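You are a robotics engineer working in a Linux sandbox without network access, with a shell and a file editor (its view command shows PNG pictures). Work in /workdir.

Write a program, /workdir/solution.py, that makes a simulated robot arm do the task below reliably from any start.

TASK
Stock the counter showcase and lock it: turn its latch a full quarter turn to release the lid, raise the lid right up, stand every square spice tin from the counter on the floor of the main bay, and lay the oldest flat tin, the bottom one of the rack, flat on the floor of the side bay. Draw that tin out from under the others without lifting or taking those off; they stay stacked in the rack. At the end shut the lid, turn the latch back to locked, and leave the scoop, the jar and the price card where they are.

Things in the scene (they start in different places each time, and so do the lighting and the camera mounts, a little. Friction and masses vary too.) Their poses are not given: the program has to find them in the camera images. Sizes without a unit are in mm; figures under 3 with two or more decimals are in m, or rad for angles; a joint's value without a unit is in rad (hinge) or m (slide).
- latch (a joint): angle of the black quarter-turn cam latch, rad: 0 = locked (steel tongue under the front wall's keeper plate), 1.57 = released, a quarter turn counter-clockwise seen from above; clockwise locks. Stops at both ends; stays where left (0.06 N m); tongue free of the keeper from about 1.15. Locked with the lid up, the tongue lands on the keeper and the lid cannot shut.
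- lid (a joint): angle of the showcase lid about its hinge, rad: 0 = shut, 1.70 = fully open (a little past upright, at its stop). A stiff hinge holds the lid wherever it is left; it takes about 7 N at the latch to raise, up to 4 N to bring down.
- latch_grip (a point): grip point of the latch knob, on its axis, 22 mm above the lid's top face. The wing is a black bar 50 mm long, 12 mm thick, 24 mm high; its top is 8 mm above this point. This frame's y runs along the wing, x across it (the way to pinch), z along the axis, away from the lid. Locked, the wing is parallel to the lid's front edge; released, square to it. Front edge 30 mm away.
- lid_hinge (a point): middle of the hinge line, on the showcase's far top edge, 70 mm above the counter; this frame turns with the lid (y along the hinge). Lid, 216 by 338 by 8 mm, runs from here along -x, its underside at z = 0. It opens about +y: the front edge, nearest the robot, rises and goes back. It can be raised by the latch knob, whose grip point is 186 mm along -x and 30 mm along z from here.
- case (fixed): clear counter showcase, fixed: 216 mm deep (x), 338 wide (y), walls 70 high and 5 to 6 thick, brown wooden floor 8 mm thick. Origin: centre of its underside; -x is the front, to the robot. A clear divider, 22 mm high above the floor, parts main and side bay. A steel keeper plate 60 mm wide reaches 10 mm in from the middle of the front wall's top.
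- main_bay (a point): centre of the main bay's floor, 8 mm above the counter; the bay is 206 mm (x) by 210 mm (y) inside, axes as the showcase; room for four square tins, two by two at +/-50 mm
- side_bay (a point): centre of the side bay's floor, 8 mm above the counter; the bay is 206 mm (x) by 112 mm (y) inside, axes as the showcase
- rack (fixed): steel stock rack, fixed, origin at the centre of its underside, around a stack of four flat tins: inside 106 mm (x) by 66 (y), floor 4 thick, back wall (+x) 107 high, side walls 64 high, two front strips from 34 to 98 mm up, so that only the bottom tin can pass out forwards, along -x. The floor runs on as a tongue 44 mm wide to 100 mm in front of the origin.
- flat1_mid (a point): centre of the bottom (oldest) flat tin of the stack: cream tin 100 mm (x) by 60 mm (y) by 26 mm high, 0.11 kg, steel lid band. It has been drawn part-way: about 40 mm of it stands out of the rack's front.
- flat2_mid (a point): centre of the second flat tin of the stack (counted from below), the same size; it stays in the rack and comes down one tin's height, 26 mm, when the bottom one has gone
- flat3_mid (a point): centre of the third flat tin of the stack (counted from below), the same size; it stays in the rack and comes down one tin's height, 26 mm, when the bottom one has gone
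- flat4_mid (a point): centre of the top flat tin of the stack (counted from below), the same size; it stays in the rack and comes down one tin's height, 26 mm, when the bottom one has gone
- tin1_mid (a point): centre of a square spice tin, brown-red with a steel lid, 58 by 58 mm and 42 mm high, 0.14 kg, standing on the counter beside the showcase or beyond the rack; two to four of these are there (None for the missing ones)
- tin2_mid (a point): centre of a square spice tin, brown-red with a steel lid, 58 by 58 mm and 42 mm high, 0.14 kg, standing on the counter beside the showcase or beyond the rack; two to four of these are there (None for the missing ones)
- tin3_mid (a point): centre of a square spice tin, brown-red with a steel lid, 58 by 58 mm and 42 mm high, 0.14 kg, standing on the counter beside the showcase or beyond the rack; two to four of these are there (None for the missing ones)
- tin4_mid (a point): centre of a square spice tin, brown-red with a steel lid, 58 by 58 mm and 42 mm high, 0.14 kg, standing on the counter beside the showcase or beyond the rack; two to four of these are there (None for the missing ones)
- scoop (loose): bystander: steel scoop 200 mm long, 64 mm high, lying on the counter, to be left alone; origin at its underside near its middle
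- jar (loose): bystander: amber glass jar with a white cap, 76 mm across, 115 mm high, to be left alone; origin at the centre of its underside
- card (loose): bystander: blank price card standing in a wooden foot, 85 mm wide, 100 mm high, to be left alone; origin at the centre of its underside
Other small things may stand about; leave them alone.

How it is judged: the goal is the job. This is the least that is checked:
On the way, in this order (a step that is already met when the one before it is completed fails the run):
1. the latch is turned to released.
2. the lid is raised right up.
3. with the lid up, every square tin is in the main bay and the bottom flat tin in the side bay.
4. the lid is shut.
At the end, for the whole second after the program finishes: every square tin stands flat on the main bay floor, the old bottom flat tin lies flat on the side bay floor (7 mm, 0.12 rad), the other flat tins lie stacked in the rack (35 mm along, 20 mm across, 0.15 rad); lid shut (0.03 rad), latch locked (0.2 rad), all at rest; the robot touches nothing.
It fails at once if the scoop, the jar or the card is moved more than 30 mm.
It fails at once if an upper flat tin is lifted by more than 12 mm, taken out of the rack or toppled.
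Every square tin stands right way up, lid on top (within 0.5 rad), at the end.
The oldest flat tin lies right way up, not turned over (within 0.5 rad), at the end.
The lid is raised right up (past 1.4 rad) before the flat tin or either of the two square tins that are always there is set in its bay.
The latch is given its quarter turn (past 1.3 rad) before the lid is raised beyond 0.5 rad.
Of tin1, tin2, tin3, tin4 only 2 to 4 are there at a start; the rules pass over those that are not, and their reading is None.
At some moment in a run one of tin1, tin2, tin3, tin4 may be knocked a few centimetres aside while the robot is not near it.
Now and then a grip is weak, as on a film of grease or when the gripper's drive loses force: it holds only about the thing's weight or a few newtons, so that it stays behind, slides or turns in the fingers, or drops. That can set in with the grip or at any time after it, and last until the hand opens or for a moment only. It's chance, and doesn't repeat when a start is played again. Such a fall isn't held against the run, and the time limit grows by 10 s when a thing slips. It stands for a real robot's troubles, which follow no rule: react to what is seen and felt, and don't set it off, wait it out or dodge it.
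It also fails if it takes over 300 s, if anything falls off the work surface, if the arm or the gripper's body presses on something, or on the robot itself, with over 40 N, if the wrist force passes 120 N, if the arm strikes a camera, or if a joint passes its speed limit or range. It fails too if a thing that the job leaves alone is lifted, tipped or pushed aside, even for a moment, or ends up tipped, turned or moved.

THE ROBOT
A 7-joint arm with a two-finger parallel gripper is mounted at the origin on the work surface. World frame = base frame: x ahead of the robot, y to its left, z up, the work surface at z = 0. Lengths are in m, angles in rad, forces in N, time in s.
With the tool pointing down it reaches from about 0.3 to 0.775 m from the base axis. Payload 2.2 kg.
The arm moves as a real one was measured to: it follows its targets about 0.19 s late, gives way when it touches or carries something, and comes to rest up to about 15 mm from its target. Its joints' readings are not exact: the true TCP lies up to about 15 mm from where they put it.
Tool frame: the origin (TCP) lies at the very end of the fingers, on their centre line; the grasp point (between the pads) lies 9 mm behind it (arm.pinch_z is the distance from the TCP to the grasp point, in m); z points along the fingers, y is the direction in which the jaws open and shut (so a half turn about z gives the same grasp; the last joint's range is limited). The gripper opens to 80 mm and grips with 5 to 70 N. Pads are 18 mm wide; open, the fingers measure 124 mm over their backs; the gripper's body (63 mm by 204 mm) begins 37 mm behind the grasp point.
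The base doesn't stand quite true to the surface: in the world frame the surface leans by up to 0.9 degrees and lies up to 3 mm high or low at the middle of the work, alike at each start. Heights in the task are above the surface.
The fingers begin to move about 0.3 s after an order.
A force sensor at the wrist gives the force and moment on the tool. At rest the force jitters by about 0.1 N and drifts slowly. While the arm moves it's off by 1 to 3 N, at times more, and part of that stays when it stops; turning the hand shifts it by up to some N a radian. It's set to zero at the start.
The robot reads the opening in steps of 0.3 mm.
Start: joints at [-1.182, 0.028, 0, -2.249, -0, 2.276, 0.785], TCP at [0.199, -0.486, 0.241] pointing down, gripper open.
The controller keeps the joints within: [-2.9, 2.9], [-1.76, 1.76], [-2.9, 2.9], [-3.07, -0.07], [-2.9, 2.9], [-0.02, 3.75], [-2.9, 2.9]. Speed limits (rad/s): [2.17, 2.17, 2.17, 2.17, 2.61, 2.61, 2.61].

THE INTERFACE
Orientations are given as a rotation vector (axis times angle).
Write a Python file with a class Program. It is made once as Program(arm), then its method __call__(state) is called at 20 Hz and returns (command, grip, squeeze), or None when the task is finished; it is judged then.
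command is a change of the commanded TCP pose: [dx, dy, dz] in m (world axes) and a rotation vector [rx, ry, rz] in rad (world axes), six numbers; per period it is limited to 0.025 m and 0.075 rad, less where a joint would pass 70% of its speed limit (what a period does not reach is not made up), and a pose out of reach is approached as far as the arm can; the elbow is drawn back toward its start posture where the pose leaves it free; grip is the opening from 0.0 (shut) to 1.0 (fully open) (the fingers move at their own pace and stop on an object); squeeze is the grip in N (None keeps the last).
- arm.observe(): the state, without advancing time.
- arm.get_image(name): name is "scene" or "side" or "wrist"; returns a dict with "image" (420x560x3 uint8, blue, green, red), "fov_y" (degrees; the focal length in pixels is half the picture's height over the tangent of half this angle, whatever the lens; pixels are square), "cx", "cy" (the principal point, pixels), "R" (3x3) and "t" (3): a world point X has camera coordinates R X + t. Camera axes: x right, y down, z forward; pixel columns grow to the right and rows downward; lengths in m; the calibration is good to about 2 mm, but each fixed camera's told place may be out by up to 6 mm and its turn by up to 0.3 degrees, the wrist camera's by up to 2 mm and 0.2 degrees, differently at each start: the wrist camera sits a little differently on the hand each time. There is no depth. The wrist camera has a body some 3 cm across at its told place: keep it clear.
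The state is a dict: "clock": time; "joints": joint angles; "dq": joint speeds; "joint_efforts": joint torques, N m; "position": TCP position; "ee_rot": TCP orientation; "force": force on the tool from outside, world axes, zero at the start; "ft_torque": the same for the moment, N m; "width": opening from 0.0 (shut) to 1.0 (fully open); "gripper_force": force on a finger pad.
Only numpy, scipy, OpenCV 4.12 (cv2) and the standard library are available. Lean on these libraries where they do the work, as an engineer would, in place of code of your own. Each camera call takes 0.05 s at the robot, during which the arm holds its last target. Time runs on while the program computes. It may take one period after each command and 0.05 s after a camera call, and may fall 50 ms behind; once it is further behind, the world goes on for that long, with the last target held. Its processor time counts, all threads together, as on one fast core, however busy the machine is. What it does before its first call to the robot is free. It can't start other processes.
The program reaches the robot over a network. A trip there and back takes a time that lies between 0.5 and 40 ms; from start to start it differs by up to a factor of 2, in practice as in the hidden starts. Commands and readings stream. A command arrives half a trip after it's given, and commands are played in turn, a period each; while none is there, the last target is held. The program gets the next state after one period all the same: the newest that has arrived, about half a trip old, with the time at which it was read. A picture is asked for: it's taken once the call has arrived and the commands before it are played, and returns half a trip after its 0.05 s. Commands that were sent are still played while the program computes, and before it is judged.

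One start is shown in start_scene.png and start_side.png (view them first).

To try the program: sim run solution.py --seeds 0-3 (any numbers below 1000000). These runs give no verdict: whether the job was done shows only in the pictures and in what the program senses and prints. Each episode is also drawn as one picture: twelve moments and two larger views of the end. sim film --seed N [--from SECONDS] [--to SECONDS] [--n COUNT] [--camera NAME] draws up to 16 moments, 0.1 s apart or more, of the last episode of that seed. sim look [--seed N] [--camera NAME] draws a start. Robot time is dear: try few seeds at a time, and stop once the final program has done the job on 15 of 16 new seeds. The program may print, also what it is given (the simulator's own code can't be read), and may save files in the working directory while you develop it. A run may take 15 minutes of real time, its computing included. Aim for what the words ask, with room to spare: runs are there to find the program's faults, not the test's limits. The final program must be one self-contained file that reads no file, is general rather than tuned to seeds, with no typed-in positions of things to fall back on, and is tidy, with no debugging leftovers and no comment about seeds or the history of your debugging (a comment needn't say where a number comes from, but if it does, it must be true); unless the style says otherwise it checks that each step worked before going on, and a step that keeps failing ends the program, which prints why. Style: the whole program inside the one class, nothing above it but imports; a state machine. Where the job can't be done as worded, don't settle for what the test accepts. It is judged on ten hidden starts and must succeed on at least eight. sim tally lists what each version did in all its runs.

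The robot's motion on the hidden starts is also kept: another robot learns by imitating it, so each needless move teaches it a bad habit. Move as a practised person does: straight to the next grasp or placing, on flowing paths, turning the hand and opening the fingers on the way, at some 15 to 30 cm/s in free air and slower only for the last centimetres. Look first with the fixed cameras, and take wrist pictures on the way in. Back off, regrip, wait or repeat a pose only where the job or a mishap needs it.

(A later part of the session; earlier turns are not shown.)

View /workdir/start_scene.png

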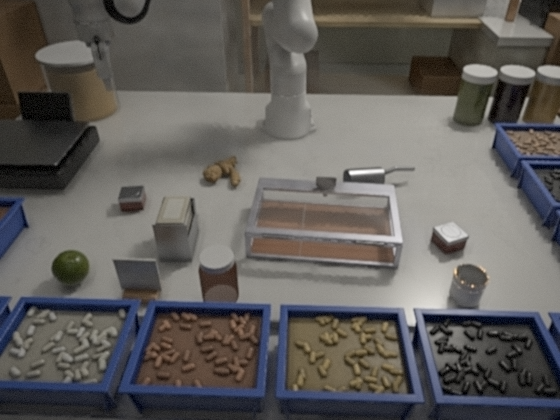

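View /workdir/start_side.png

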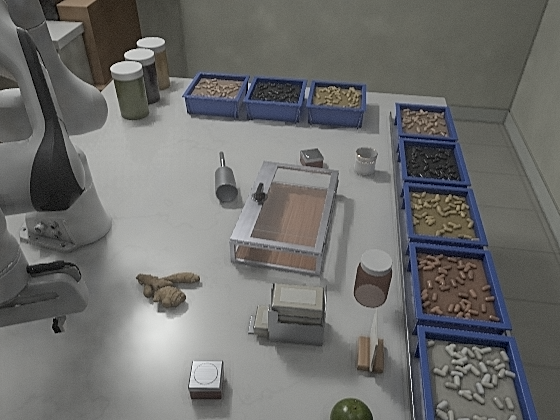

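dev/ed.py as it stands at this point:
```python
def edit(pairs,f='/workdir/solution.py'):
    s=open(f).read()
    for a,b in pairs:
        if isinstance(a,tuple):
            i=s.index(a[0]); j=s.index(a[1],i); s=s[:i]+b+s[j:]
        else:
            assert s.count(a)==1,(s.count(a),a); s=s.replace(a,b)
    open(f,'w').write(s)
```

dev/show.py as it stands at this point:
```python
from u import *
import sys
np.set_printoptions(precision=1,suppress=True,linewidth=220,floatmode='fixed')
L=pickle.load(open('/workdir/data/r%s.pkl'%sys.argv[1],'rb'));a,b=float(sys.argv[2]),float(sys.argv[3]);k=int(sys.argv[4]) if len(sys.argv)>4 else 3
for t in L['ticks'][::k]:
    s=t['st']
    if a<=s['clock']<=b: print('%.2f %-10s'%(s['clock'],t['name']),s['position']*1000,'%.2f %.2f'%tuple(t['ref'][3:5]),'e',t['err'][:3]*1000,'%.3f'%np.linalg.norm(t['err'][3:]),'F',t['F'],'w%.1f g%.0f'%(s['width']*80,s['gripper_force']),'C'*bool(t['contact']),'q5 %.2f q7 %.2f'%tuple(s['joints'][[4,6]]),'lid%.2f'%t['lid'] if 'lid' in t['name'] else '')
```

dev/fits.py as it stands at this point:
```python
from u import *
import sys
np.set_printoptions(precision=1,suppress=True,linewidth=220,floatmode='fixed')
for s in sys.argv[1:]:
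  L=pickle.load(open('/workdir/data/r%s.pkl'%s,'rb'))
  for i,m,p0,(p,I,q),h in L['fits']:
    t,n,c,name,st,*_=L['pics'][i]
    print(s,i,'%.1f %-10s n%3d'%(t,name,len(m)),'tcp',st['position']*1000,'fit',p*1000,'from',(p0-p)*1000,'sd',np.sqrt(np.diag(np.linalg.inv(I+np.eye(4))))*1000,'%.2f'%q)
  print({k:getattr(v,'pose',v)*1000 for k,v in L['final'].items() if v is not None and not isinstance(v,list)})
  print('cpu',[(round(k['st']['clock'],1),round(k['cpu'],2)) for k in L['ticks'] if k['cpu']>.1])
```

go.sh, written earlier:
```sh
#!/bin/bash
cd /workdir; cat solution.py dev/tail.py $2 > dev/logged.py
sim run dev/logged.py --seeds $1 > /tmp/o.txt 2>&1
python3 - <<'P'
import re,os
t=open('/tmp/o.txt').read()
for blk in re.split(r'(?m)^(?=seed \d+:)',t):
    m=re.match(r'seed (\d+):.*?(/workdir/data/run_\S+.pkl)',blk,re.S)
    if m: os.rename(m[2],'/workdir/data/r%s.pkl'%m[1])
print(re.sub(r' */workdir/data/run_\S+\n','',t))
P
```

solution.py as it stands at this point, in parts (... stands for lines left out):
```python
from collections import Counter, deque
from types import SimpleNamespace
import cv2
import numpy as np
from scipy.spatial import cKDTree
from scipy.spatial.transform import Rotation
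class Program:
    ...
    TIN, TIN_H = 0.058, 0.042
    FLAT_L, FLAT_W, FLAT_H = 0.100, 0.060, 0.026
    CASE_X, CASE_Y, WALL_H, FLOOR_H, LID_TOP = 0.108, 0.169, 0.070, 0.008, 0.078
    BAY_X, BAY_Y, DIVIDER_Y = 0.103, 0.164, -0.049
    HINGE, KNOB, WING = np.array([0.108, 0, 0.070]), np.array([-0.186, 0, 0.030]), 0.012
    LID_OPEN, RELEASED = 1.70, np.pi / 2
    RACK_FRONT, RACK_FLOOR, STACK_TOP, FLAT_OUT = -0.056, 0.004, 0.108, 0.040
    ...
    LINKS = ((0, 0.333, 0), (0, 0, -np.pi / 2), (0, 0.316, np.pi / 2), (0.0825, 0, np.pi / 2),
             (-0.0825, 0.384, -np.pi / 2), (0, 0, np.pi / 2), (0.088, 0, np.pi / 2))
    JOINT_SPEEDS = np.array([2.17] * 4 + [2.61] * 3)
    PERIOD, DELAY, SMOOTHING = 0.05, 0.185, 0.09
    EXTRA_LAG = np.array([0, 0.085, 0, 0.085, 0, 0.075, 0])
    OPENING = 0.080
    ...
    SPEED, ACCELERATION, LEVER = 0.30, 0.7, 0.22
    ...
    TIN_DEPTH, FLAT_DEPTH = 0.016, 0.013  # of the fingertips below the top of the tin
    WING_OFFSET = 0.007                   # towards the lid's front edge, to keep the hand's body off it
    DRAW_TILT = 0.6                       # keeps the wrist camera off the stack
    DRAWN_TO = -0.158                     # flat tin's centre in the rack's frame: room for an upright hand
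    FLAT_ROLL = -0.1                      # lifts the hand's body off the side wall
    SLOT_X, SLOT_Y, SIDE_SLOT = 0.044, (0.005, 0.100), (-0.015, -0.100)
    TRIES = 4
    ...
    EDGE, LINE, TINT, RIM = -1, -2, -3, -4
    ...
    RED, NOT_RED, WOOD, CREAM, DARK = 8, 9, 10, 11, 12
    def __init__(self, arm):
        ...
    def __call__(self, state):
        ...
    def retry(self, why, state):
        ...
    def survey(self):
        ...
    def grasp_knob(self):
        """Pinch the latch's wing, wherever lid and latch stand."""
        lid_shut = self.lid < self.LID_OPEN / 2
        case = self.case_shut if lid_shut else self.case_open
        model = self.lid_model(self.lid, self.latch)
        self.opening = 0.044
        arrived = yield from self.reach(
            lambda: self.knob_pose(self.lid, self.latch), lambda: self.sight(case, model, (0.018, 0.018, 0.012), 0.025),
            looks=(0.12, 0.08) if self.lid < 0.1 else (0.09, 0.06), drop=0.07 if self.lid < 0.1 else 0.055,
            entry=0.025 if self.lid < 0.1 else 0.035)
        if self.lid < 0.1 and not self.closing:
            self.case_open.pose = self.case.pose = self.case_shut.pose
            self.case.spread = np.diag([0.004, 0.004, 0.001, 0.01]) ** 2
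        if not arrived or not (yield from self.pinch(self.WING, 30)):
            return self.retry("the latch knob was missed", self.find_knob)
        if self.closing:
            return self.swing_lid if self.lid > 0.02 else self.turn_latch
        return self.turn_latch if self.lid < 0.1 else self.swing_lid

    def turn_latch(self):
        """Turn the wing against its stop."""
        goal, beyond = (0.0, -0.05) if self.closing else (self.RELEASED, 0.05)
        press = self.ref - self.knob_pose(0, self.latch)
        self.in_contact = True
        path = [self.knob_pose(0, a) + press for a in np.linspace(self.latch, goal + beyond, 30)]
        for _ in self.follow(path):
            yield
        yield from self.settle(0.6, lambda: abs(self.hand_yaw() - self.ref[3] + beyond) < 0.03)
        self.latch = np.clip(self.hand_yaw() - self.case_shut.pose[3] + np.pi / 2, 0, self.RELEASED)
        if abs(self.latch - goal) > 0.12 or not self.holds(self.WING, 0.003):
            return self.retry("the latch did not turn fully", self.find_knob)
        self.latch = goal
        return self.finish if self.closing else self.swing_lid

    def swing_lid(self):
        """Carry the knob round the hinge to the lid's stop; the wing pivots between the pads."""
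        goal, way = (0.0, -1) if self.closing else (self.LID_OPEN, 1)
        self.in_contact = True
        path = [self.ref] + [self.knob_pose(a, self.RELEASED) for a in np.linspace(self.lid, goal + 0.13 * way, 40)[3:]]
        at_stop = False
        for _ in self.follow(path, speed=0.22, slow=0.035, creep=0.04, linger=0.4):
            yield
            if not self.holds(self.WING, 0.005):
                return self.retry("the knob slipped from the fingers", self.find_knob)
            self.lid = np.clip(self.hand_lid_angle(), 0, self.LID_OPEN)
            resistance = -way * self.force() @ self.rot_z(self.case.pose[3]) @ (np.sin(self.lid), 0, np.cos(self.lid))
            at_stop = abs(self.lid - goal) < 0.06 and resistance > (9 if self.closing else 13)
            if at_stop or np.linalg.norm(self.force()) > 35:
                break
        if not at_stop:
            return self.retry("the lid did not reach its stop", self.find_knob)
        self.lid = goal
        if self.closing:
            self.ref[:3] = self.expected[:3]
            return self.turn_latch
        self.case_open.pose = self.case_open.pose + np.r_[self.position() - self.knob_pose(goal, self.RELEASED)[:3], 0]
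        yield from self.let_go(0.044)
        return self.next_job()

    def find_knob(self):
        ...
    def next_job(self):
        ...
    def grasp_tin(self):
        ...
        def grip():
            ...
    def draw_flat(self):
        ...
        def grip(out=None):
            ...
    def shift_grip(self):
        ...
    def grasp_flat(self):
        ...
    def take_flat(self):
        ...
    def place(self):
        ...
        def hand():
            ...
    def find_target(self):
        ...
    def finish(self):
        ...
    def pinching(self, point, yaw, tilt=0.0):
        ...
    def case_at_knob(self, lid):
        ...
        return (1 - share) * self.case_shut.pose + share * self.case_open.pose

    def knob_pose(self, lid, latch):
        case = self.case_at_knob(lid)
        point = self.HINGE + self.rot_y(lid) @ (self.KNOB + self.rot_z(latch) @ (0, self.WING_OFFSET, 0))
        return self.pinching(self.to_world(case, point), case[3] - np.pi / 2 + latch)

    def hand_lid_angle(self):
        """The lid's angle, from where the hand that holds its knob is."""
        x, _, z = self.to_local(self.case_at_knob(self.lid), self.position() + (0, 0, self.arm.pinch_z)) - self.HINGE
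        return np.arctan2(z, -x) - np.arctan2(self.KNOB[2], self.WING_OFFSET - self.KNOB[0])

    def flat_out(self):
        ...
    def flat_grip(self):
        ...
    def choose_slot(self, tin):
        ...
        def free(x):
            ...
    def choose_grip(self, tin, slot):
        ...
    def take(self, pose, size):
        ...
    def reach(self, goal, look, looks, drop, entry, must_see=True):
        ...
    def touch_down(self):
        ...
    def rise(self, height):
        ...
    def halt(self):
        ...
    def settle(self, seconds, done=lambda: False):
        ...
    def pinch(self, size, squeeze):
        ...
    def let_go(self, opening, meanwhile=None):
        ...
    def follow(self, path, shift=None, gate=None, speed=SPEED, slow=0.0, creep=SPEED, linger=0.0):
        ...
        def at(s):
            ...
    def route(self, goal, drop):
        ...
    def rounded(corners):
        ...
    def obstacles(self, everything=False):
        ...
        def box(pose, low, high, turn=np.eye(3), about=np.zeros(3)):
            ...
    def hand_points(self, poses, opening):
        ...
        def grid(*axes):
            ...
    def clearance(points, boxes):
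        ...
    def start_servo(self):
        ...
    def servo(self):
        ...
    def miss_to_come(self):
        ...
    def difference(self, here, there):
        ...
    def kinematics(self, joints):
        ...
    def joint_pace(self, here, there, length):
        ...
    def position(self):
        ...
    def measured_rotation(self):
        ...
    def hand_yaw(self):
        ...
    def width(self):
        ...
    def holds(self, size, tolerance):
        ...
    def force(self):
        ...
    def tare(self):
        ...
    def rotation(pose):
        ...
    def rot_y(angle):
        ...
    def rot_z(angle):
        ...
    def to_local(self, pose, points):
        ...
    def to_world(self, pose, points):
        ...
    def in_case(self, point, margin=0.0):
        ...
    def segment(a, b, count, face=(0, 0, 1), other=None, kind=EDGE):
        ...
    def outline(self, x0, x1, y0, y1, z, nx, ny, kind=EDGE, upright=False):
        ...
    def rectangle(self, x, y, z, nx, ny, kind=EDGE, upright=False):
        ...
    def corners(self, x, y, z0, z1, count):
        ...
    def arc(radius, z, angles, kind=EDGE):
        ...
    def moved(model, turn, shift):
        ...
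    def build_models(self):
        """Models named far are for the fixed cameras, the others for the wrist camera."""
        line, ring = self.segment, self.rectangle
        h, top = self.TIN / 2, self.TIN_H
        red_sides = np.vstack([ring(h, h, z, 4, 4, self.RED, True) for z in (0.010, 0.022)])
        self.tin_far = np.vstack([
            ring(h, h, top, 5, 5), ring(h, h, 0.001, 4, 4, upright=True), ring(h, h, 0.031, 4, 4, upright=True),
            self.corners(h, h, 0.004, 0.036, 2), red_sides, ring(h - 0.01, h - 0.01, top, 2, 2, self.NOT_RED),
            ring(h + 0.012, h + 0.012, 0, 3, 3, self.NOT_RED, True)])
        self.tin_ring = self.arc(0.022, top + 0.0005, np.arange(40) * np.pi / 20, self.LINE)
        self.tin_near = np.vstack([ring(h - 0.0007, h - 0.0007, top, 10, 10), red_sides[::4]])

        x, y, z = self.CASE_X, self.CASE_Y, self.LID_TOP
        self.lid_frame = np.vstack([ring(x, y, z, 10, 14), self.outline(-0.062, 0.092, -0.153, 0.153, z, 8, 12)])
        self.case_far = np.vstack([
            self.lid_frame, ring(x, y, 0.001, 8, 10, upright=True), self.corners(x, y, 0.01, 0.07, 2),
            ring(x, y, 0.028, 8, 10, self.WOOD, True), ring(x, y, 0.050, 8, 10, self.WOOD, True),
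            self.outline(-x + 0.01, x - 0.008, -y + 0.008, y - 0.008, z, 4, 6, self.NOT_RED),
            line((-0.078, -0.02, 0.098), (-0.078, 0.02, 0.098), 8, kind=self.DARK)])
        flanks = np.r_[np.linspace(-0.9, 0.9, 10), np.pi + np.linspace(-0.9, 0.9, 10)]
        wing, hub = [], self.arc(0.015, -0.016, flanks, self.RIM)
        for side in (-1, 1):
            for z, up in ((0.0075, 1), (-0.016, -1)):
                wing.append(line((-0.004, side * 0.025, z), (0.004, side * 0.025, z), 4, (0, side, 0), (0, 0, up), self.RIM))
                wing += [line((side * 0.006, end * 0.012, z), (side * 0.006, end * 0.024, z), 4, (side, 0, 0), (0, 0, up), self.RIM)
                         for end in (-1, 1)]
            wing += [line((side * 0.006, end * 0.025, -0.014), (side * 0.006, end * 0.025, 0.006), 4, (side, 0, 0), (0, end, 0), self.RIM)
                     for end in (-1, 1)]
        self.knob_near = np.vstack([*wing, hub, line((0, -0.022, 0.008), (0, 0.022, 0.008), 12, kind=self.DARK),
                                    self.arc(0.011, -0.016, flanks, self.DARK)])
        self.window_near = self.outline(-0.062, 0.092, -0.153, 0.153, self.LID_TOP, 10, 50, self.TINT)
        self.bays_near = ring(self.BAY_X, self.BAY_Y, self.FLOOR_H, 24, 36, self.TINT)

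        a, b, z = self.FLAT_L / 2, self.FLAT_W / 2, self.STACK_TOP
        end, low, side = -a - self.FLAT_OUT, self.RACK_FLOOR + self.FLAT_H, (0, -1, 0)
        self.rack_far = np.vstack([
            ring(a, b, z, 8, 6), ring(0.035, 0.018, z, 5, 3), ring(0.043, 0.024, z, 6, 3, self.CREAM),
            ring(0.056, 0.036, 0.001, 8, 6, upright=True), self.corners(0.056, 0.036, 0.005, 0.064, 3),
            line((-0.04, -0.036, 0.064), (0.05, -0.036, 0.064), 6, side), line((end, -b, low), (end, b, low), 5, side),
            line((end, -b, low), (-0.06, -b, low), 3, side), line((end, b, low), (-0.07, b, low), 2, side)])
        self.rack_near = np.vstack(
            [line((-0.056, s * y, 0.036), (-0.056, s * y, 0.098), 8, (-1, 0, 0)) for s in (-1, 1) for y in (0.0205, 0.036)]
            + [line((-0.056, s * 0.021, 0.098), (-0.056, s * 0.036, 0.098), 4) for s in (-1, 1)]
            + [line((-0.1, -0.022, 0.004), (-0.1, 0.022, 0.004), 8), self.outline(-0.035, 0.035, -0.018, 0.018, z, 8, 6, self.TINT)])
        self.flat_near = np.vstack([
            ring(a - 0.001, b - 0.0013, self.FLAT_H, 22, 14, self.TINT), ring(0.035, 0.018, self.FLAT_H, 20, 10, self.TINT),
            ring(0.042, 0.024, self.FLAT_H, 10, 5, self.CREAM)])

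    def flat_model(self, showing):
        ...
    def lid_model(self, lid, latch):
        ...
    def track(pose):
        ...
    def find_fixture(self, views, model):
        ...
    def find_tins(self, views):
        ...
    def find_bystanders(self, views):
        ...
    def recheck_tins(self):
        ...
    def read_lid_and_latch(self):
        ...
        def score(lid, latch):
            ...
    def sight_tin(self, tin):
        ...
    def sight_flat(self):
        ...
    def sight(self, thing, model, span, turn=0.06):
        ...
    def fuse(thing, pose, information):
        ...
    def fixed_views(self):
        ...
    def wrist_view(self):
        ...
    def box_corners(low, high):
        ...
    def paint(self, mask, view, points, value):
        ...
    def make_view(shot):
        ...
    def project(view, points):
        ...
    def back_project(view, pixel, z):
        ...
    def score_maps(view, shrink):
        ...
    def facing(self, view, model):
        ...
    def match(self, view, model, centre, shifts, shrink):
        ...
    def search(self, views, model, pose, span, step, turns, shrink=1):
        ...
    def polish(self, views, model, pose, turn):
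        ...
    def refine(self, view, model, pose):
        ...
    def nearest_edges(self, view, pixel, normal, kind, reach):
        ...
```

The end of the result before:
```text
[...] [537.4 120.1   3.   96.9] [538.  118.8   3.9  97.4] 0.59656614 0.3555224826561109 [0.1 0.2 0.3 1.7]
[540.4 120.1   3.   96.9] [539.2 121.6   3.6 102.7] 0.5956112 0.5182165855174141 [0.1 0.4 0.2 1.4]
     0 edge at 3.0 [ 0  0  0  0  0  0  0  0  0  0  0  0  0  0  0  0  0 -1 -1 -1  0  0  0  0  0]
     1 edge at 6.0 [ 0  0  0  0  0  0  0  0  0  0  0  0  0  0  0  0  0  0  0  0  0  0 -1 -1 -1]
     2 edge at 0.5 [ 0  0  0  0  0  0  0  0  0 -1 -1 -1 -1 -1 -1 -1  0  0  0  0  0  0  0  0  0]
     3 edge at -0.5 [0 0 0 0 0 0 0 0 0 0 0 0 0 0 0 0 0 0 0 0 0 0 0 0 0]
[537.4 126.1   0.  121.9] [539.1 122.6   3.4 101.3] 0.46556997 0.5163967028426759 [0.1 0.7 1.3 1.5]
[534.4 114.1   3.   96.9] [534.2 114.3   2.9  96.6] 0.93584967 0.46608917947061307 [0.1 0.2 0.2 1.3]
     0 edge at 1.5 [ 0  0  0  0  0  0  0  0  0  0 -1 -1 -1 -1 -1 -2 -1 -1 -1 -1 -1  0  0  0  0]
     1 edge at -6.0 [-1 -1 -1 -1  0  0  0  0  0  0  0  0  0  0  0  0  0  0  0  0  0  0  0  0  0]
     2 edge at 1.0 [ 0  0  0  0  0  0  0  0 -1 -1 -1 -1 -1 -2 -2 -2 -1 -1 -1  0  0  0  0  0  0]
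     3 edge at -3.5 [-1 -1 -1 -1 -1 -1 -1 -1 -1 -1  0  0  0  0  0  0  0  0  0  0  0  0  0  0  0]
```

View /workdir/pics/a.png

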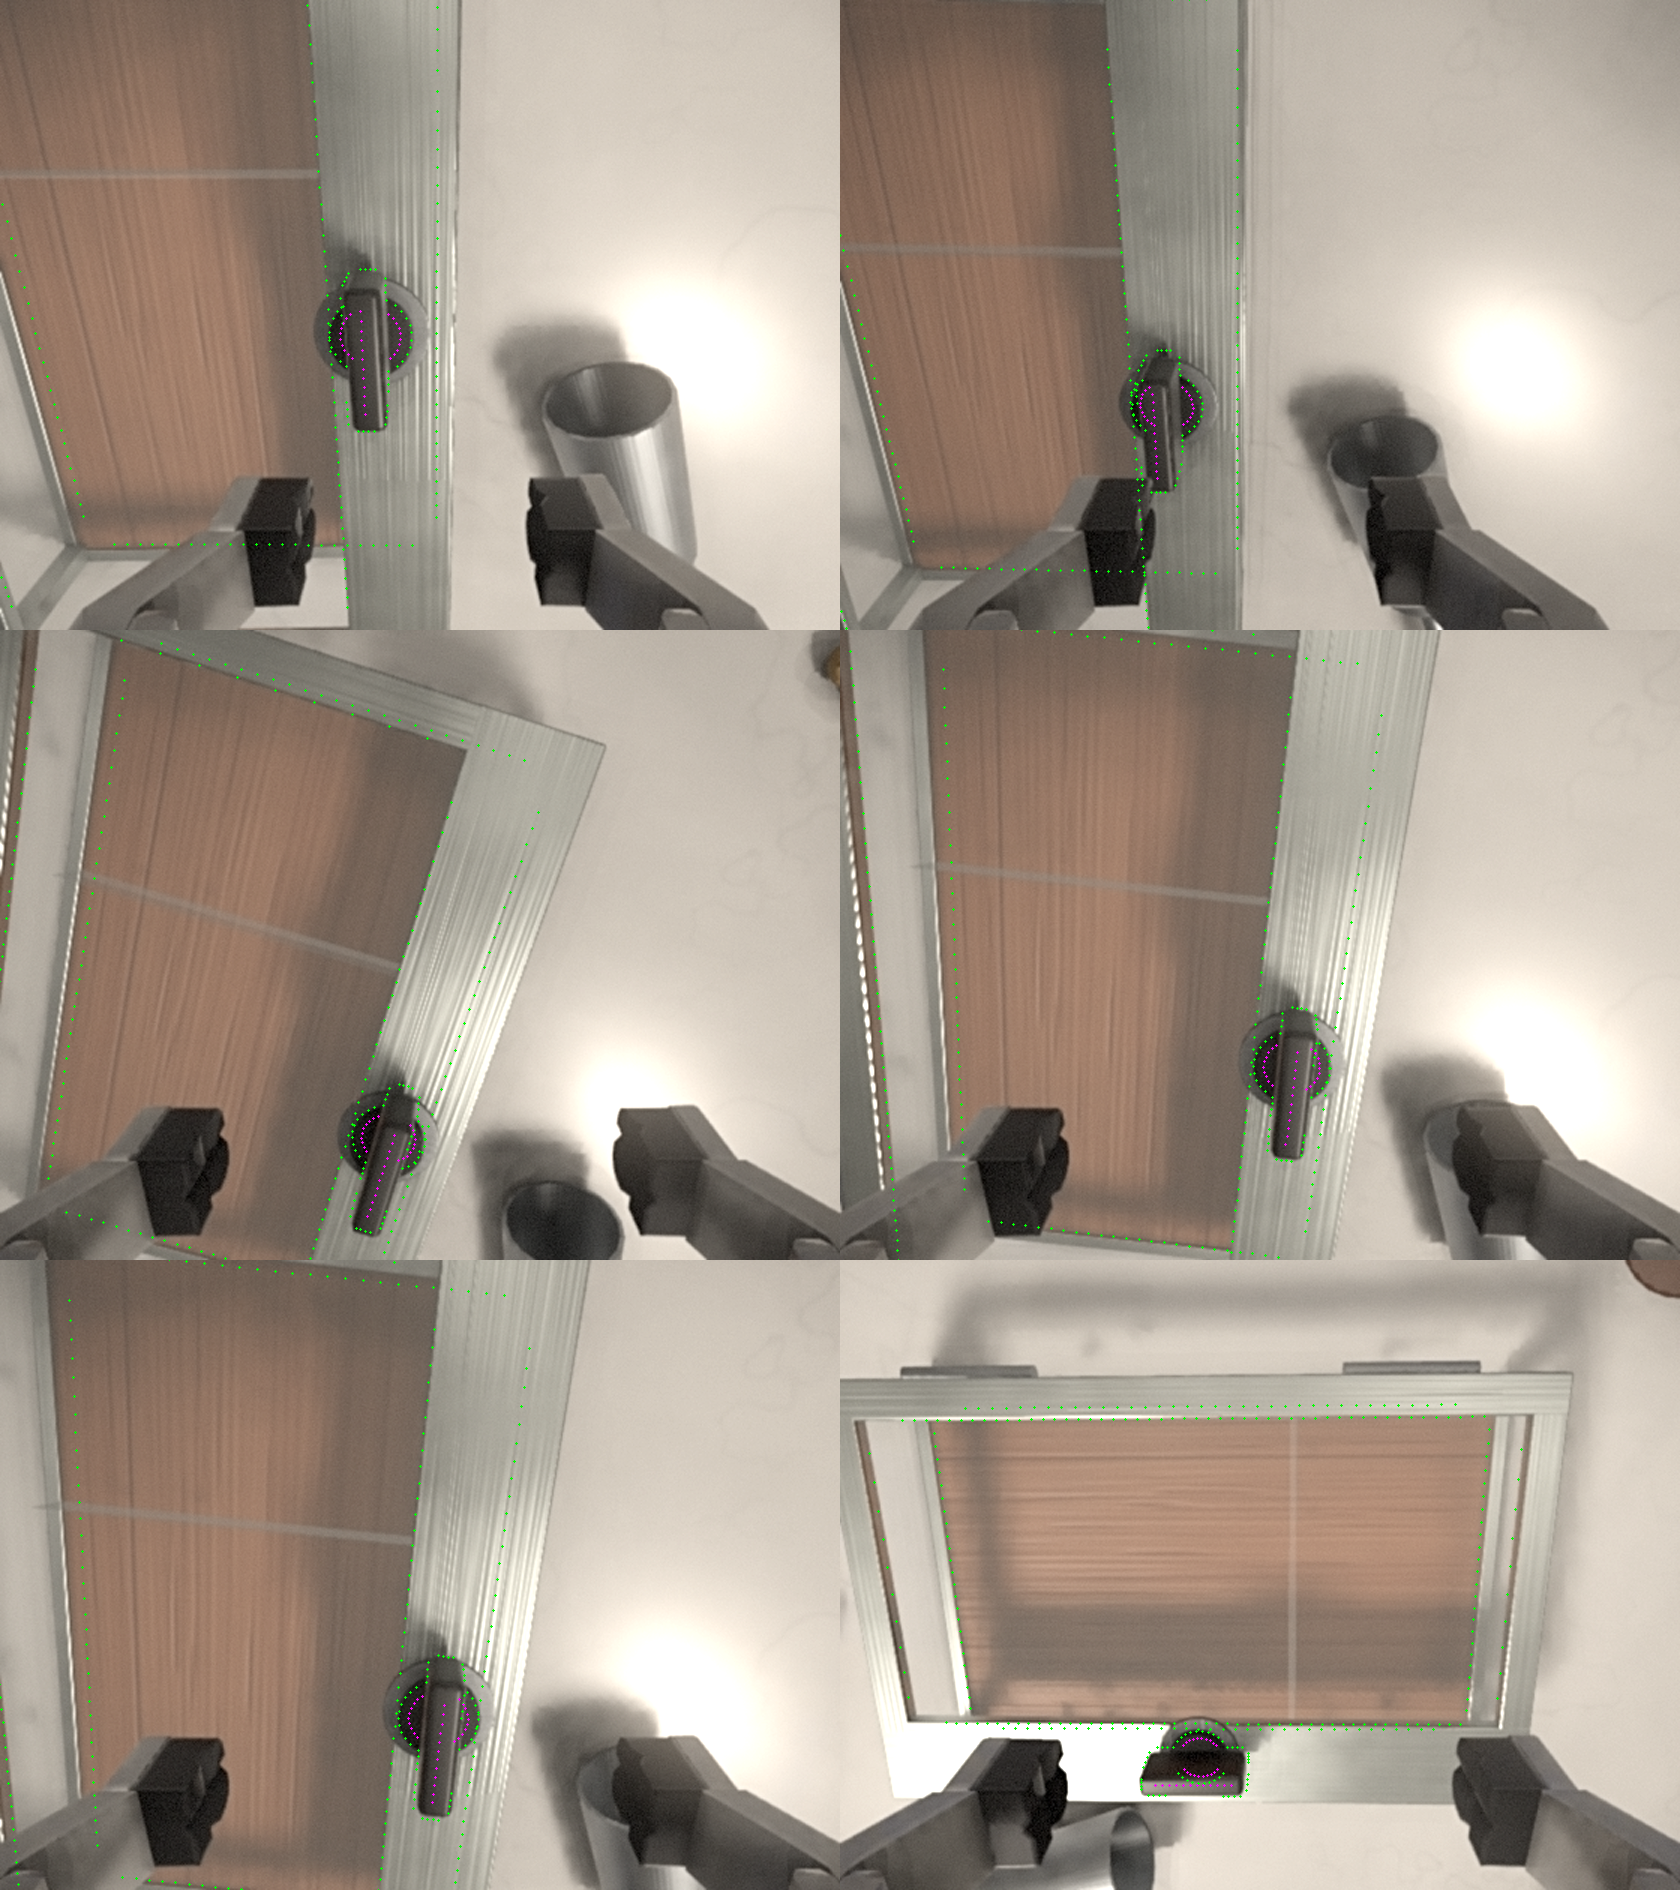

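```bash
cd /workdir/dev; python3 - <<'E'
from ed import edit
edit([
("self.arc(0.015, -0.016, flanks, self.RIM)","self.arc(0.0147, -0.016, flanks, self.RIM)"),
("line((-0.004, side * 0.025, z), (0.004, side * 0.025, z)","line((-0.004, side * 0.0246, z), (0.004, side * 0.0246, z)"),
("""        if self.closing:
            return self.swing_lid if""","""        self.yield_to_knob(case)
        if self.closing:
            return self.swing_lid if"""),
("""        self.latch = goal
        return""","""        self.latch = goal
        self.yield_to_knob(self.case_shut)
        return"""),
("    def hand_lid_angle",'''    def yield_to_knob(self, case):
        """The pinched wing has drawn the hand to where it really is, across the jaws."""
        across = self.measured_rotation().apply((0, 1, 0)) * (1, 1, 0)
        slip = -across * (across @ self.error[:3])
        case.pose = case.pose + np.r_[slip, 0]
        self.ref = self.ref + np.r_[slip, 0, 0, 0]

    def hand_lid_angle'''),
])
E
./go.sh 1;  python3 show.py 1 0 200 5 | cut -c1-170; python3 fits.py 1
```

```text
seed 1: ran (25.83 s, 0.32 s of it while the program computed)
  peaks (forces smoothed over 0.04 s; joint_speed as a share of its limit): {'wrist_N': 27.44, 'joint_speed': 0.61}
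  printed:
    22.3 s: a tin slipped from the fingers; trying again.
    survey@0.0 grasp_knob@0.0 turn_latch@4.9 swing_lid@6.6 grasp_tin@9.7 place@13.9 grasp_tin@18.7 place@21.8 find_target@22.3 end@24.3
seed 1 drawn, picture: /workdir/pics/film_20_1.png
1 run

0.00 survey     [ 199.2 -486.1  242.0] -1.18 0.00 e [0.0 0.0 0.0] 0.002 F [0.0 0.0 0.0] w80.0 g0  q5 0.00 q7 0.79 
0.74 grasp_knob [ 199.2 -486.1  242.0] -1.19 0.00 e [ 1.2  3.0 -0.2] 0.002 F [-0.1 -0.1  0.1] w80.0 g0  q5 0.00 q7 0.79 
0.99 grasp_knob [ 205.8 -469.3  235.8] -1.22 0.00 e [3.1 6.1 4.4] 0.020 F [-0.0 -0.6 -0.2] w73.2 g0  q5 0.00 q7 0.81 
1.24 grasp_knob [ 232.6 -406.7  230.3] -1.25 0.00 e [0.4 0.6 5.6] 0.037 F [ 0.5  0.4 -0.1] w48.8 g0  q5 0.00 q7 0.93 
1.49 grasp_knob [ 264.1 -330.9  229.6] -1.29 0.00 e [-2.3 -7.1  1.2] 0.032 F [-0.3  0.5  0.3] w44.0 g0  q5 0.04 q7 1.10 
1.74 grasp_knob [ 289.2 -264.6  226.4] -1.32 0.00 e [ 1.6 -4.5 -0.8] 0.022 F [-0.5 -0.3 -0.3] w44.0 g0  q5 0.09 q7 1.25 
1.99 grasp_knob [ 317.5 -200.2  222.1] -1.35 0.00 e [ 2.4 -0.0 -1.8] 0.015 F [-0.2 -0.2 -0.2] w44.0 g0  q5 0.15 q7 1.43 
2.24 grasp_knob [ 348.2 -134.3  218.5] -1.38 0.00 e [ 0.9  3.0 -3.3] 0.014 F [ 1.0 -0.1 -0.0] w44.0 g0  q5 0.20 q7 1.62 
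2.49 grasp_knob [374.2 -67.8 215.4] -1.42 0.00 e [ 4.0  5.4 -5.4] 0.030 F [-0.1  0.2 -0.2] w44.0 g0  q5 0.23 q7 1.83 
2.74 grasp_knob [405.2   2.0 212.1] -1.45 0.00 e [ 2.1  4.5 -8.3] 0.034 F [-0.3 -0.6  0.7] w44.0 g0  q5 0.23 q7 2.05 
2.99 grasp_knob [437.1  71.8 200.9] -1.47 0.00 e [-1.3  2.2 -9.5] 0.031 F [-0.1  0.1 -0.3] w44.0 g0  q5 0.14 q7 2.30 
3.42 grasp_knob [458.4 127.0 152.9] -1.47 0.00 e [-0.4 -9.0  3.4] 0.028 F [0.6 0.1 0.1] w44.0 g0  q5 -0.04 q7 2.56 
3.67 grasp_knob [462.3 119.0 131.3] -1.47 0.00 e [-1.8 -1.3  4.7] 0.018 F [-0.1 -0.8 -0.5] w44.0 g0  q5 -0.13 q7 2.61 
3.92 grasp_knob [462.3 116.8 114.2] -1.47 0.00 e [-0.8  0.7  3.0] 0.009 F [-0.1 -0.7 -0.0] w44.0 g0  q5 -0.18 q7 2.64 
4.17 grasp_knob [462.4 118.3 104.3] -1.47 0.00 e [-0.7 -0.9 -0.5] 0.006 F [ 0.1 -0.4 -0.2] w44.0 g0  q5 -0.20 q7 2.65 
4.42 grasp_knob [463.1 116.7 102.8] -1.47 0.00 e [-1.4  0.7 -0.7] 0.011 F [-0.1 -0.8  0.3] w41.2 g0 C q5 -0.20 q7 2.65 
4.67 grasp_knob [462.9 116.5 102.0] -1.47 0.00 e [-1.2  0.9 -0.0] 0.016 F [-18.6  -4.3  21.9] w17.9 g10 C q5 -0.20 q7 2.65 
4.92 turn_latch [459.3 116.1 102.1] -1.45 0.00 e [ 2.4  1.3 -0.2] 0.021 F [-3.2 -0.8  4.2] w11.8 g30 C q5 -0.19 q7 2.65 
5.17 turn_latch [459.3 116.2 102.2] -1.25 0.00 e [ 0.1  1.0 -0.2] 0.027 F [-3.8 -1.6  4.5] w11.8 g30 C q5 -0.18 q7 2.63 
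5.42 turn_latch [458.6 116.0 102.2] -0.91 0.00 e [-0.9  0.8 -0.2] 0.049 F [-3.3 -1.3  3.6] w11.8 g30 C q5 -0.18 q7 2.45 
5.67 turn_latch [457.3 115.4 102.1] -0.57 0.00 e [-1.6  0.2 -0.2] 0.063 F [-2.3 -1.1  3.6] w11.8 g30 C q5 -0.18 q7 2.14 
5.92 turn_latch [456.2 114.4 102.1] -0.23 0.00 e [-2.2 -0.5 -0.2] 0.066 F [-2.8 -0.2  2.7] w11.8 g30 C q5 -0.18 q7 1.81 
6.17 turn_latch [455.6 113.0 102.1] 0.06 0.00 e [-2.4 -1.3 -0.1] 0.067 F [-2.5 -0.0  3.0] w11.8 g30 C q5 -0.18 q7 1.46 
6.42 turn_latch [455.4 111.8 102.1] 0.15 0.00 e [-2.4 -1.9 -0.1] 0.054 F [-2.5  0.9  3.9] w11.8 g30 C q5 -0.18 q7 1.17 
6.67 swing_lid  [455.4 111.2 102.1] 0.13 0.00 e [-2.4 -2.0 -0.1] 0.032 F [-3.0  1.0  3.0] w11.8 g30 C q5 -0.18 q7 1.05 lid0.00
6.92 swing_lid  [455.9 111.3 104.6] 0.10 0.00 e [-0.2 -0.1  9.8] 0.023 F [-3.5  1.9 -6.3] w11.8 g30 C q5 -0.16 q7 1.04 lid0.02
7.17 swing_lid  [465.4 111.1 139.8] 0.10 0.00 e [ 6.1  1.7 17.5] 0.035 F [-8.4  1.0 -7.0] w11.8 g30 C q5 -0.11 q7 1.01 lid0.20
7.42 swing_lid  [497.2 112.4 195.9] 0.10 0.00 e [4.7 3.2 5.9] 0.037 F [-5.1 -0.9 -5.6] w11.8 g30 C q5 -0.08 q7 0.98 lid0.54
7.67 swing_lid  [539.2 114.9 235.3] 0.10 0.00 e [4.5 4.7 1.3] 0.033 F [-3.5 -2.6 -6.9] w11.8 g30 C q5 -0.07 q7 0.97 lid0.83
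7.92 swing_lid  [585.7 117.9 258.9] 0.10 0.00 e [ 7.6  6.4 -0.2] 0.025 F [-5.1 -3.7 -3.9] w11.8 g30 C q5 -0.07 q7 0.95 lid1.10
8.18 swing_lid  [639.1 121.8 269.4] 0.10 0.00 e [ 7.8  7.5 -3.2] 0.023 F [-4.8 -3.1 -1.0] w11.8 g30 C q5 -0.08 q7 0.94 lid1.37
8.43 swing_lid  [683.2 125.4 266.8] 0.10 0.00 e [ 2.4  7.6 -3.8] 0.027 F [-2.2 -2.9  3.6] w11.8 g30 C q5 -0.09 q7 0.94 lid1.60
8.68 swing_lid  [695.7 126.4 264.4] 0.10 0.00 e [ 3.2  7.9 -4.2] 0.028 F [-3.2 -3.2  2.5] w11.8 g30 C q5 -0.09 q7 0.93 lid1.66
8.93 swing_lid  [703.6 127.0 262.4] 0.10 0.00 e [ 5.1  8.2 -5.2] 0.028 F [-3.5 -2.8  2.6] w11.8 g30 C q5 -0.09 q7 0.93 lid1.70
9.18 swing_lid  [705.6 127.0 261.5] 0.10 0.00 e [-0.0  0.0  0.2] 0.027 F [-12.6  -4.3   6.7] w11.8 g30 C q5 -0.09 q7 0.93 lid1.70
9.43 swing_lid  [705.5 126.8 261.5] 0.10 0.00 e [0.0 0.3 0.2] 0.035 F [-12.9  -2.0   4.0] w11.8 g30 C q5 -0.09 q7 0.93 lid1.70
9.68 swing_lid  [710.2 127.9 261.9] 0.10 0.00 e [-4.6 -0.8 -0.3] 0.028 F [1.0 0.7 0.2] w23.4 g0 C q5 -0.08 q7 0.92 lid1.70
9.93 grasp_tin  [711.0 128.9 261.5] 0.10 0.00 e [-5.5 -1.8  1.5] 0.024 F [-0.1  0.3 -0.2] w43.2 g0  q5 -0.08 q7 0.92 
10.18 grasp_tin  [714.9 128.7 284.0] 0.11 0.00 e [-9.3 -1.6  6.1] 0.023 F [ 0.2  0.3 -0.1] w50.8 g0  q5 -0.06 q7 0.90 
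10.43 grasp_tin  [707.0 128.6 337.0] 0.19 0.00 e [ -9.1   1.3 -11.5] 0.028 F [ 0.1 -0.1  1.3] w75.2 g0  q5 -0.04 q7 0.88 
10.68 grasp_tin  [662.8 147.2 329.0] 0.32 0.00 e [-9.0 -1.0 -1.2] 0.012 F [-0.7  0.0 -0.2] w80.0 g0  q5 -0.04 q7 0.84 
10.93 grasp_tin  [595.8 179.0 295.3] 0.51 0.00 e [-2.0 -5.5 12.6] 0.026 F [ 0.1 -0.1 -0.1] w80.0 g0  q5 -0.03 q7 0.78 
11.18 grasp_tin  [539.7 216.6 263.9] 0.73 0.00 e [ 5.3 -0.5 12.4] 0.022 F [-0.4 -0.1  0.1] w80.0 g0  q5 -0.03 q7 0.69 
11.43 grasp_tin  [503.5 264.4 232.6] 0.95 0.00 e [7.4 2.9 7.3] 0.022 F [ 0.0 -0.3 -0.9] w80.0 g0  q5 -0.03 q7 0.58 
11.68 grasp_tin  [478.4 317.5 200.9] 1.17 0.00 e [7.5 3.9 0.3] 0.029 F [-0.2 -0.2 -0.0] w80.0 g0  q5 -0.04 q7 0.47 
12.12 grasp_tin  [451.5 387.4 138.0] 1.22 0.00 e [ 6.7  6.0 -0.9] 0.019 F [ 0.2  0.6 -0.6] w80.0 g0  q5 -0.12 q7 0.37 
12.47 grasp_tin  [452.0 406.0  97.7] 1.20 0.00 e [ 5.3 -2.9 -6.9] 0.041 F [-0.1  0.2 -0.3] w80.0 g0  q5 -0.15 q7 0.36 
12.72 grasp_tin  [455.0 403.9  64.5] 1.19 0.00 e [ 2.9 -0.6  4.8] 0.032 F [-0.5 -1.0 -0.2] w80.0 g0  q5 -0.15 q7 0.38 
12.97 grasp_tin  [460.7 402.6  58.0] 1.19 0.00 e [-2.6  0.7 -2.1] 0.013 F [ 0.4 -0.2  0.3] w80.0 g0  q5 -0.15 q7 0.40 
13.22 grasp_tin  [459.5 403.9  47.7] 1.19 0.00 e [-1.4 -0.6 -7.7] 0.014 F [ 0.7 -0.5  0.5] w80.0 g0  q5 -0.15 q7 0.41 
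13.47 grasp_tin  [458.7 402.0  35.4] 1.19 0.00 e [-0.5  1.3 -0.1] 0.015 F [ 0.2 -0.5 -0.3] w80.0 g0  q5 -0.15 q7 0.41 
13.72 grasp_tin  [460.5 403.6  36.7] 1.19 0.00 e [-2.3 -0.3 -1.7] 0.010 F [-0.2 -0.4 -0.4] w63.6 g0 C q5 -0.14 q7 0.41 
13.97 place      [460.3 404.4  36.8] 1.19 0.00 e [-2.1 -1.1 -1.8] 0.013 F [-0.2 -0.4  0.0] w57.3 g40  q5 -0.13 q7 0.41 
14.22 place      [460.5 405.4  38.0] 1.20 0.00 e [-2.3 -2.1  4.6] 0.015 F [-0.2 -0.2 -1.9] w57.3 g40  q5 -0.12 q7 0.41 
14.47 place      [467.2 408.4  75.8] 1.47 0.00 e [-7.3 -7.9  8.7] 0.025 F [-0.2  1.4 -0.1] w57.3 g40  q5 -0.10 q7 0.37 
14.72 place      [479.6 390.4 131.8] 1.79 0.00 e [ -5.8 -11.9 -12.6] 0.046 F [-0.2 -0.3  1.2] w57.3 g40  q5 -0.09 q7 0.10 
14.97 place      [492.5 349.1 130.1] 2.11 0.00 e [-1.4  1.6  0.1] 0.035 F [-0.3 -0.9 -0.6] w57.3 g40  q5 -0.09 q7 -0.28 
15.22 place      [507.5 319.2 127.5] 2.42 0.00 e [1.3 3.5 8.7] 0.023 F [-0.5  0.1 -0.8] w57.3 g40  q5 -0.09 q7 -0.67 
15.47 place      [523.4 295.5 135.6] 2.74 0.00 e [ 3.0 -0.9  6.3] 0.018 F [-0.5 -0.2 -0.1] w57.3 g40  q5 -0.09 q7 -1.05 
15.81 place      [544.8 261.5 148.0] 3.06 0.00 e [ 5.4 -3.8  0.4] 0.042 F [ 0.2  0.3 -0.4] w57.3 g40  q5 -0.10 q7 -1.48 
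16.15 place      [568.2 219.8 147.7] 3.24 0.00 e [ 5.3  2.7 -9.3] 0.003 F [ 0.4 -0.9  0.4] w57.3 g40  q5 -0.12 q7 -1.93 
16.40 place      [572.3 207.2 121.5] 3.24 0.00 e [ 5.8  8.2 -4.2] 0.042 F [ 0.2 -0.1  0.8] w57.3 g40  q5 -0.13 q7 -2.05 
16.65 place      [573.7 212.2  86.1] 3.24 0.00 e [ 5.2  2.1 10.0] 0.049 F [-0.2  0.2 -1.6] w57.3 g40  q5 -0.14 q7 -2.06 
16.90 place      [583.1 214.6  90.4] 3.24 0.00 e [-4.1 -0.4  1.2] 0.039 F [1.0 0.3 0.3] w57.3 g40  q5 -0.14 q7 -2.05 
17.15 place      [583.2 214.3  79.0] 3.24 0.00 e [-4.2 -0.2 -6.4] 0.022 F [ 0.5  0.7 -0.3] w57.3 g40  q5 -0.14 q7 -2.03 
17.40 place      [580.9 213.5  61.3] 3.24 0.00 e [-1.9  0.6  0.5] 0.015 F [ 0.1 -0.2 -0.6] w57.3 g40  q5 -0.14 q7 -2.02 
17.65 place      [580.5 213.8  54.2] 3.24 0.00 e [-1.5  0.4 -1.3] 0.006 F [-0.1 -0.0 -0.1] w57.3 g40 C q5 -0.13 q7 -2.02 
17.90 place      [579.8 214.2  49.5] 3.24 0.00 e [-0.8 -0.1 -2.1] 0.006 F [ 0.2  0.5 -0.2] w57.3 g40 C q5 -0.12 q7 -2.02 
18.15 place      [579.5 214.4  46.5] 3.24 0.00 e [-0.5 -0.2 -3.1] 0.010 F [-1.0 -0.1  3.0] w57.3 g40 C q5 -0.11 q7 -2.02 
18.49 place      [580.0 214.7  46.5] 3.24 0.00 e [-0.5 -0.3  0.0] 0.015 F [-0.2 -0.1  2.1] w57.3 g40 C q5 -0.10 q7 -2.02 
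18.74 grasp_tin  [579.9 215.0  46.5] 3.24 0.00 e [-0.4 -0.6  0.0] 0.019 F [-0.1  0.0  1.0] w67.4 g0  q5 -0.09 q7 -2.02 
18.99 grasp_tin  [582.0 216.0  51.6] 3.24 0.00 e [-2.5 -1.6  2.4] 0.017 F [-0.2  0.3 -0.5] w67.9 g0  q5 -0.09 q7 -2.03 
19.24 grasp_tin  [588.3 216.4  96.7] 3.20 0.00 e [-8.9 -1.5 -1.5] 0.024 F [0.8 0.1 0.8] w79.5 g0  q5 -0.07 q7 -2.05 
19.49 grasp_tin  [583.2 233.5 146.1] 3.07 0.00 e [ -7.0   9.7 -17.9] 0.030 F [-0.2 -0.5  1.1] w80.0 g0  q5 -0.05 q7 -2.01 
19.94 grasp_tin  [556.7 352.9 140.1] 2.96 0.00 e [10.4  2.9  2.3] 0.047 F [-0.7  1.9 -1.0] w80.0 g0  q5 -0.04 q7 -1.66 
20.19 grasp_tin  [566.2 373.4 144.6] 2.93 0.00 e [ 1.7  2.8 -3.4] 0.019 F [0.3 0.1 1.1] w80.0 g0  q5 -0.04 q7 -1.58 
20.53 grasp_tin  [558.1 395.2  80.9] 2.93 0.00 e [11.2 -3.8  5.1] 0.030 F [-0.4  0.4 -2.2] w80.0 g0  q5 -0.04 q7 -1.51 
20.78 grasp_tin  [561.9 391.9  46.3] 2.93 0.00 e [ 7.8 -0.1 17.2] 0.033 F [-0.4 -0.8 -2.2] w80.0 g0  q5 -0.04 q7 -1.51 
21.03 grasp_tin  [570.7 393.0  48.4] 2.93 0.00 e [-0.7 -1.2 -3.1] 0.019 F [-0.1 -0.2 -1.1] w80.0 g0  q5 -0.04 q7 -1.51 
21.28 grasp_tin  [571.5 393.7  47.0] 2.93 0.00 e [-1.5 -1.8 -8.3] 0.016 F [-0.1 -0.3 -1.3] w80.0 g0  q5 -0.04 q7 -1.51 
21.53 grasp_tin  [571.2 393.6  42.3] 2.93 0.00 e [-1.2 -1.7 -4.0] 0.007 F [-0.6 -0.1 -1.0] w68.4 g0 C q5 -0.04 q7 -1.52 
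21.78 place      [571.2 393.5  40.4] 2.93 0.00 e [-1.2 -1.6 -2.2] 0.003 F [-0.5 -0.1 -0.2] w57.3 g40  q5 -0.04 q7 -1.52 
22.03 place      [571.4 393.4  40.6] 2.93 0.00 e [-1.4 -1.5  1.2] 0.002 F [-0.2 -0.1 -1.3] w57.6 g4  q5 -0.04 q7 -1.52 
22.28 find_target [578.6 396.4  68.5] 2.93 0.00 e [ -1.6  -0.7 -10.8] 0.025 F [ 0.4 -0.2  0.3] w42.7 g0  q5 -0.04 q7 -1.53 
22.53 find_target [580.4 396.7 117.7] 2.93 0.00 e [ -3.4  -1.1 -60.0] 0.030 F [0.6 0.6 6.4] w1.8 g0  q5 -0.03 q7 -1.53 
22.78 find_target [573.8 393.5  53.8] 2.93 0.00 e [3.2 2.1 3.8] 0.007 F [0.9 0.8 6.2] w11.8 g0  q5 -0.03 q7 -1.53 
23.03 find_target [581.4 396.0  52.8] 2.93 0.00 e [-4.4 -0.3  4.8] 0.005 F [-1.6 -2.8 17.9] w36.7 g8  q5 -0.03 q7 -1.53 
23.28 find_target [581.9 395.2  52.8] 2.93 0.00 e [-4.9  0.5  5.1] 0.005 F [-1.2 -2.9 17.5] w61.6 g8  q5 -0.03 q7 -1.53 
23.53 find_target [580.5 397.8  54.4] 2.93 0.00 e [-3.5 -2.2 23.2] 0.005 F [-0.0 -0.2 -0.1] w79.5 g0  q5 -0.03 q7 -1.53 
23.78 find_target [579.1 401.9 101.9] 2.93 0.00 e [-2.1 -6.3 26.0] 0.009 F [ 0.3 -0.2  1.5] w80.0 g0  q5 -0.03 q7 -1.53 
24.03 find_target [578.6 400.6 153.6] 2.93 0.00 e [-1.6 -5.0  0.7] 0.007 F [0.4 0.1 3.0] w80.0 g0  q5 -0.02 q7 -1.53 
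24.28 find_target [572.0 393.7 146.8] 2.93 0.00 e [ 5.0  1.9 10.7] 0.014 F [-0.1 -0.4  0.9] w80.0 g0  q5 -0.02 q7 -1.53 
1 2 3.0 grasp_knob n236 tcp [442.8  84.8 196.7] fit [539.7 117.8   8.8 101.4] from [-0.2  2.7  0.2 -1.4] sd [0.1 0.3 0.3 1.3] 0.56
1 3 3.2 grasp_knob n236 tcp [453.8 114.4 179.2] fit [540.0 118.2  11.4 100.6] from [-0.4 -0.4  0.3  0.8] sd [0.1 0.3 0.4 1.5] 0.48
1 4 11.7 grasp_tin  n 48 tcp [473.6 327.7 192.8] fit [ 456.7  402.5    1.4 1194.3] from [ -1.8   0.5  -1.4 -23.2] sd [0.2 0.1 0.9 7.1] 0.94
1 4 11.7 grasp_tin  n 40 tcp [473.6 327.7 192.8] fit [ 458.0  402.3    7.9 1194.3] from [-1.2  0.2 -6.4  0.0] sd [   0.3    0.1    1.1 1000.0] 0.92
1 5 11.9 grasp_tin  n 48 tcp [457.0 365.1 160.2] fit [ 457.9  402.3    6.8 1191.6] from [0.0 0.0 0.7 7.5] sd [0.2 0.2 0.7 6.8] 0.79
1 5 11.9 grasp_tin  n 40 tcp [457.0 365.1 160.2] fit [ 458.4  403.0    8.9 1191.6] from [-0.5 -0.7 -2.1 -0.0] sd [   0.2    0.2    0.9 1000.0] 0.81
1 6 12.3 grasp_tin  n 48 tcp [451.6 397.9 126.7] fit [ 457.6  402.6    7.1 1187.9] from [0.7 0.3 1.3 7.2] sd [0.1 0.2 0.5 6.3] 0.82
1 6 12.3 grasp_tin  n 40 tcp [451.6 397.9 126.7] fit [ 458.2  403.4    9.4 1187.9] from [-0.5 -0.8 -2.2  0.0] sd [   0.1    0.3    0.7 1000.0] 0.81
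1 7 15.5 place      n120 tcp [526.6 290.2 137.8] fit [545.7 111.6  11.0  94.5] from [ 0.3  0.7 -0.3  6.1] sd [181.2 270.5 945.5   4.2] 0.88
1 8 16.0 place      n120 tcp [558.2 239.8 152.0] fit [547.0 110.3  12.6 102.7] from [ 1.7  1.5 -1.7 -6.7] sd [0.2 0.2 0.6 4.4] 0.94
1 10 19.6 grasp_tin  n 48 tcp [572.8 271.4 148.1] fit [ 570.6  392.5    7.2 1367.5] from [ 2.2  5.8 -7.2 34.8] sd [0.3 0.4 0.7 7.3] 0.83
1 10 19.6 grasp_tin  n 40 tcp [572.8 271.4 148.1] fit [ 568.6  391.2   10.5 1367.5] from [ 2.0  1.3 -3.2 -0.0] sd [   0.4    0.6    1.0 1000.0] 0.62
1 11 19.8 grasp_tin  n 48 tcp [561.3 320.6 143.3] fit [ 571.5  392.1    9.1 1364.6] from [ 0.2 -0.6  1.0  1.4] sd [0.3 0.2 0.7 6.9] 0.86
1 11 19.8 grasp_tin  n 40 tcp [561.3 320.6 143.3] fit [ 569.5  391.4   11.9 1364.6] from [ 2.0  0.6 -2.7 -0.0] sd [   0.4    0.3    0.9 1000.0] 0.67
1 12 20.3 grasp_tin  n 48 tcp [566.0 390.0 130.4] fit [ 569.7  391.9   14.2 1362.0] from [-0.1 -0.4 -2.9  3.3] sd [0.4 0.1 0.6 7.6] 0.57
1 12 20.3 grasp_tin  n 40 tcp [566.0 390.0 130.4] fit [ 569.9  391.9   12.6 1362.0] from [-0.2  0.0  1.7 -0.0] sd [   0.3    0.1    0.7 1000.0] 0.78
{'case': array([547.0, 110.4,  10.7, 100.5]), 'case_seen': array([533.4, 120.5,   0.0, 100.0]), 'case_shut': array([537.3, 119.8,  10.8, 100.6]), 'case_open': array([543.8, 110.7,  12.8, 100.6]), 'rack': array([ 598.4, -229.6,    0.0,   -3.8]), 'flat': array([ 558.4, -229.5,    4.0,   -3.8])}
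cpu [(0.0, 0.52)]
```

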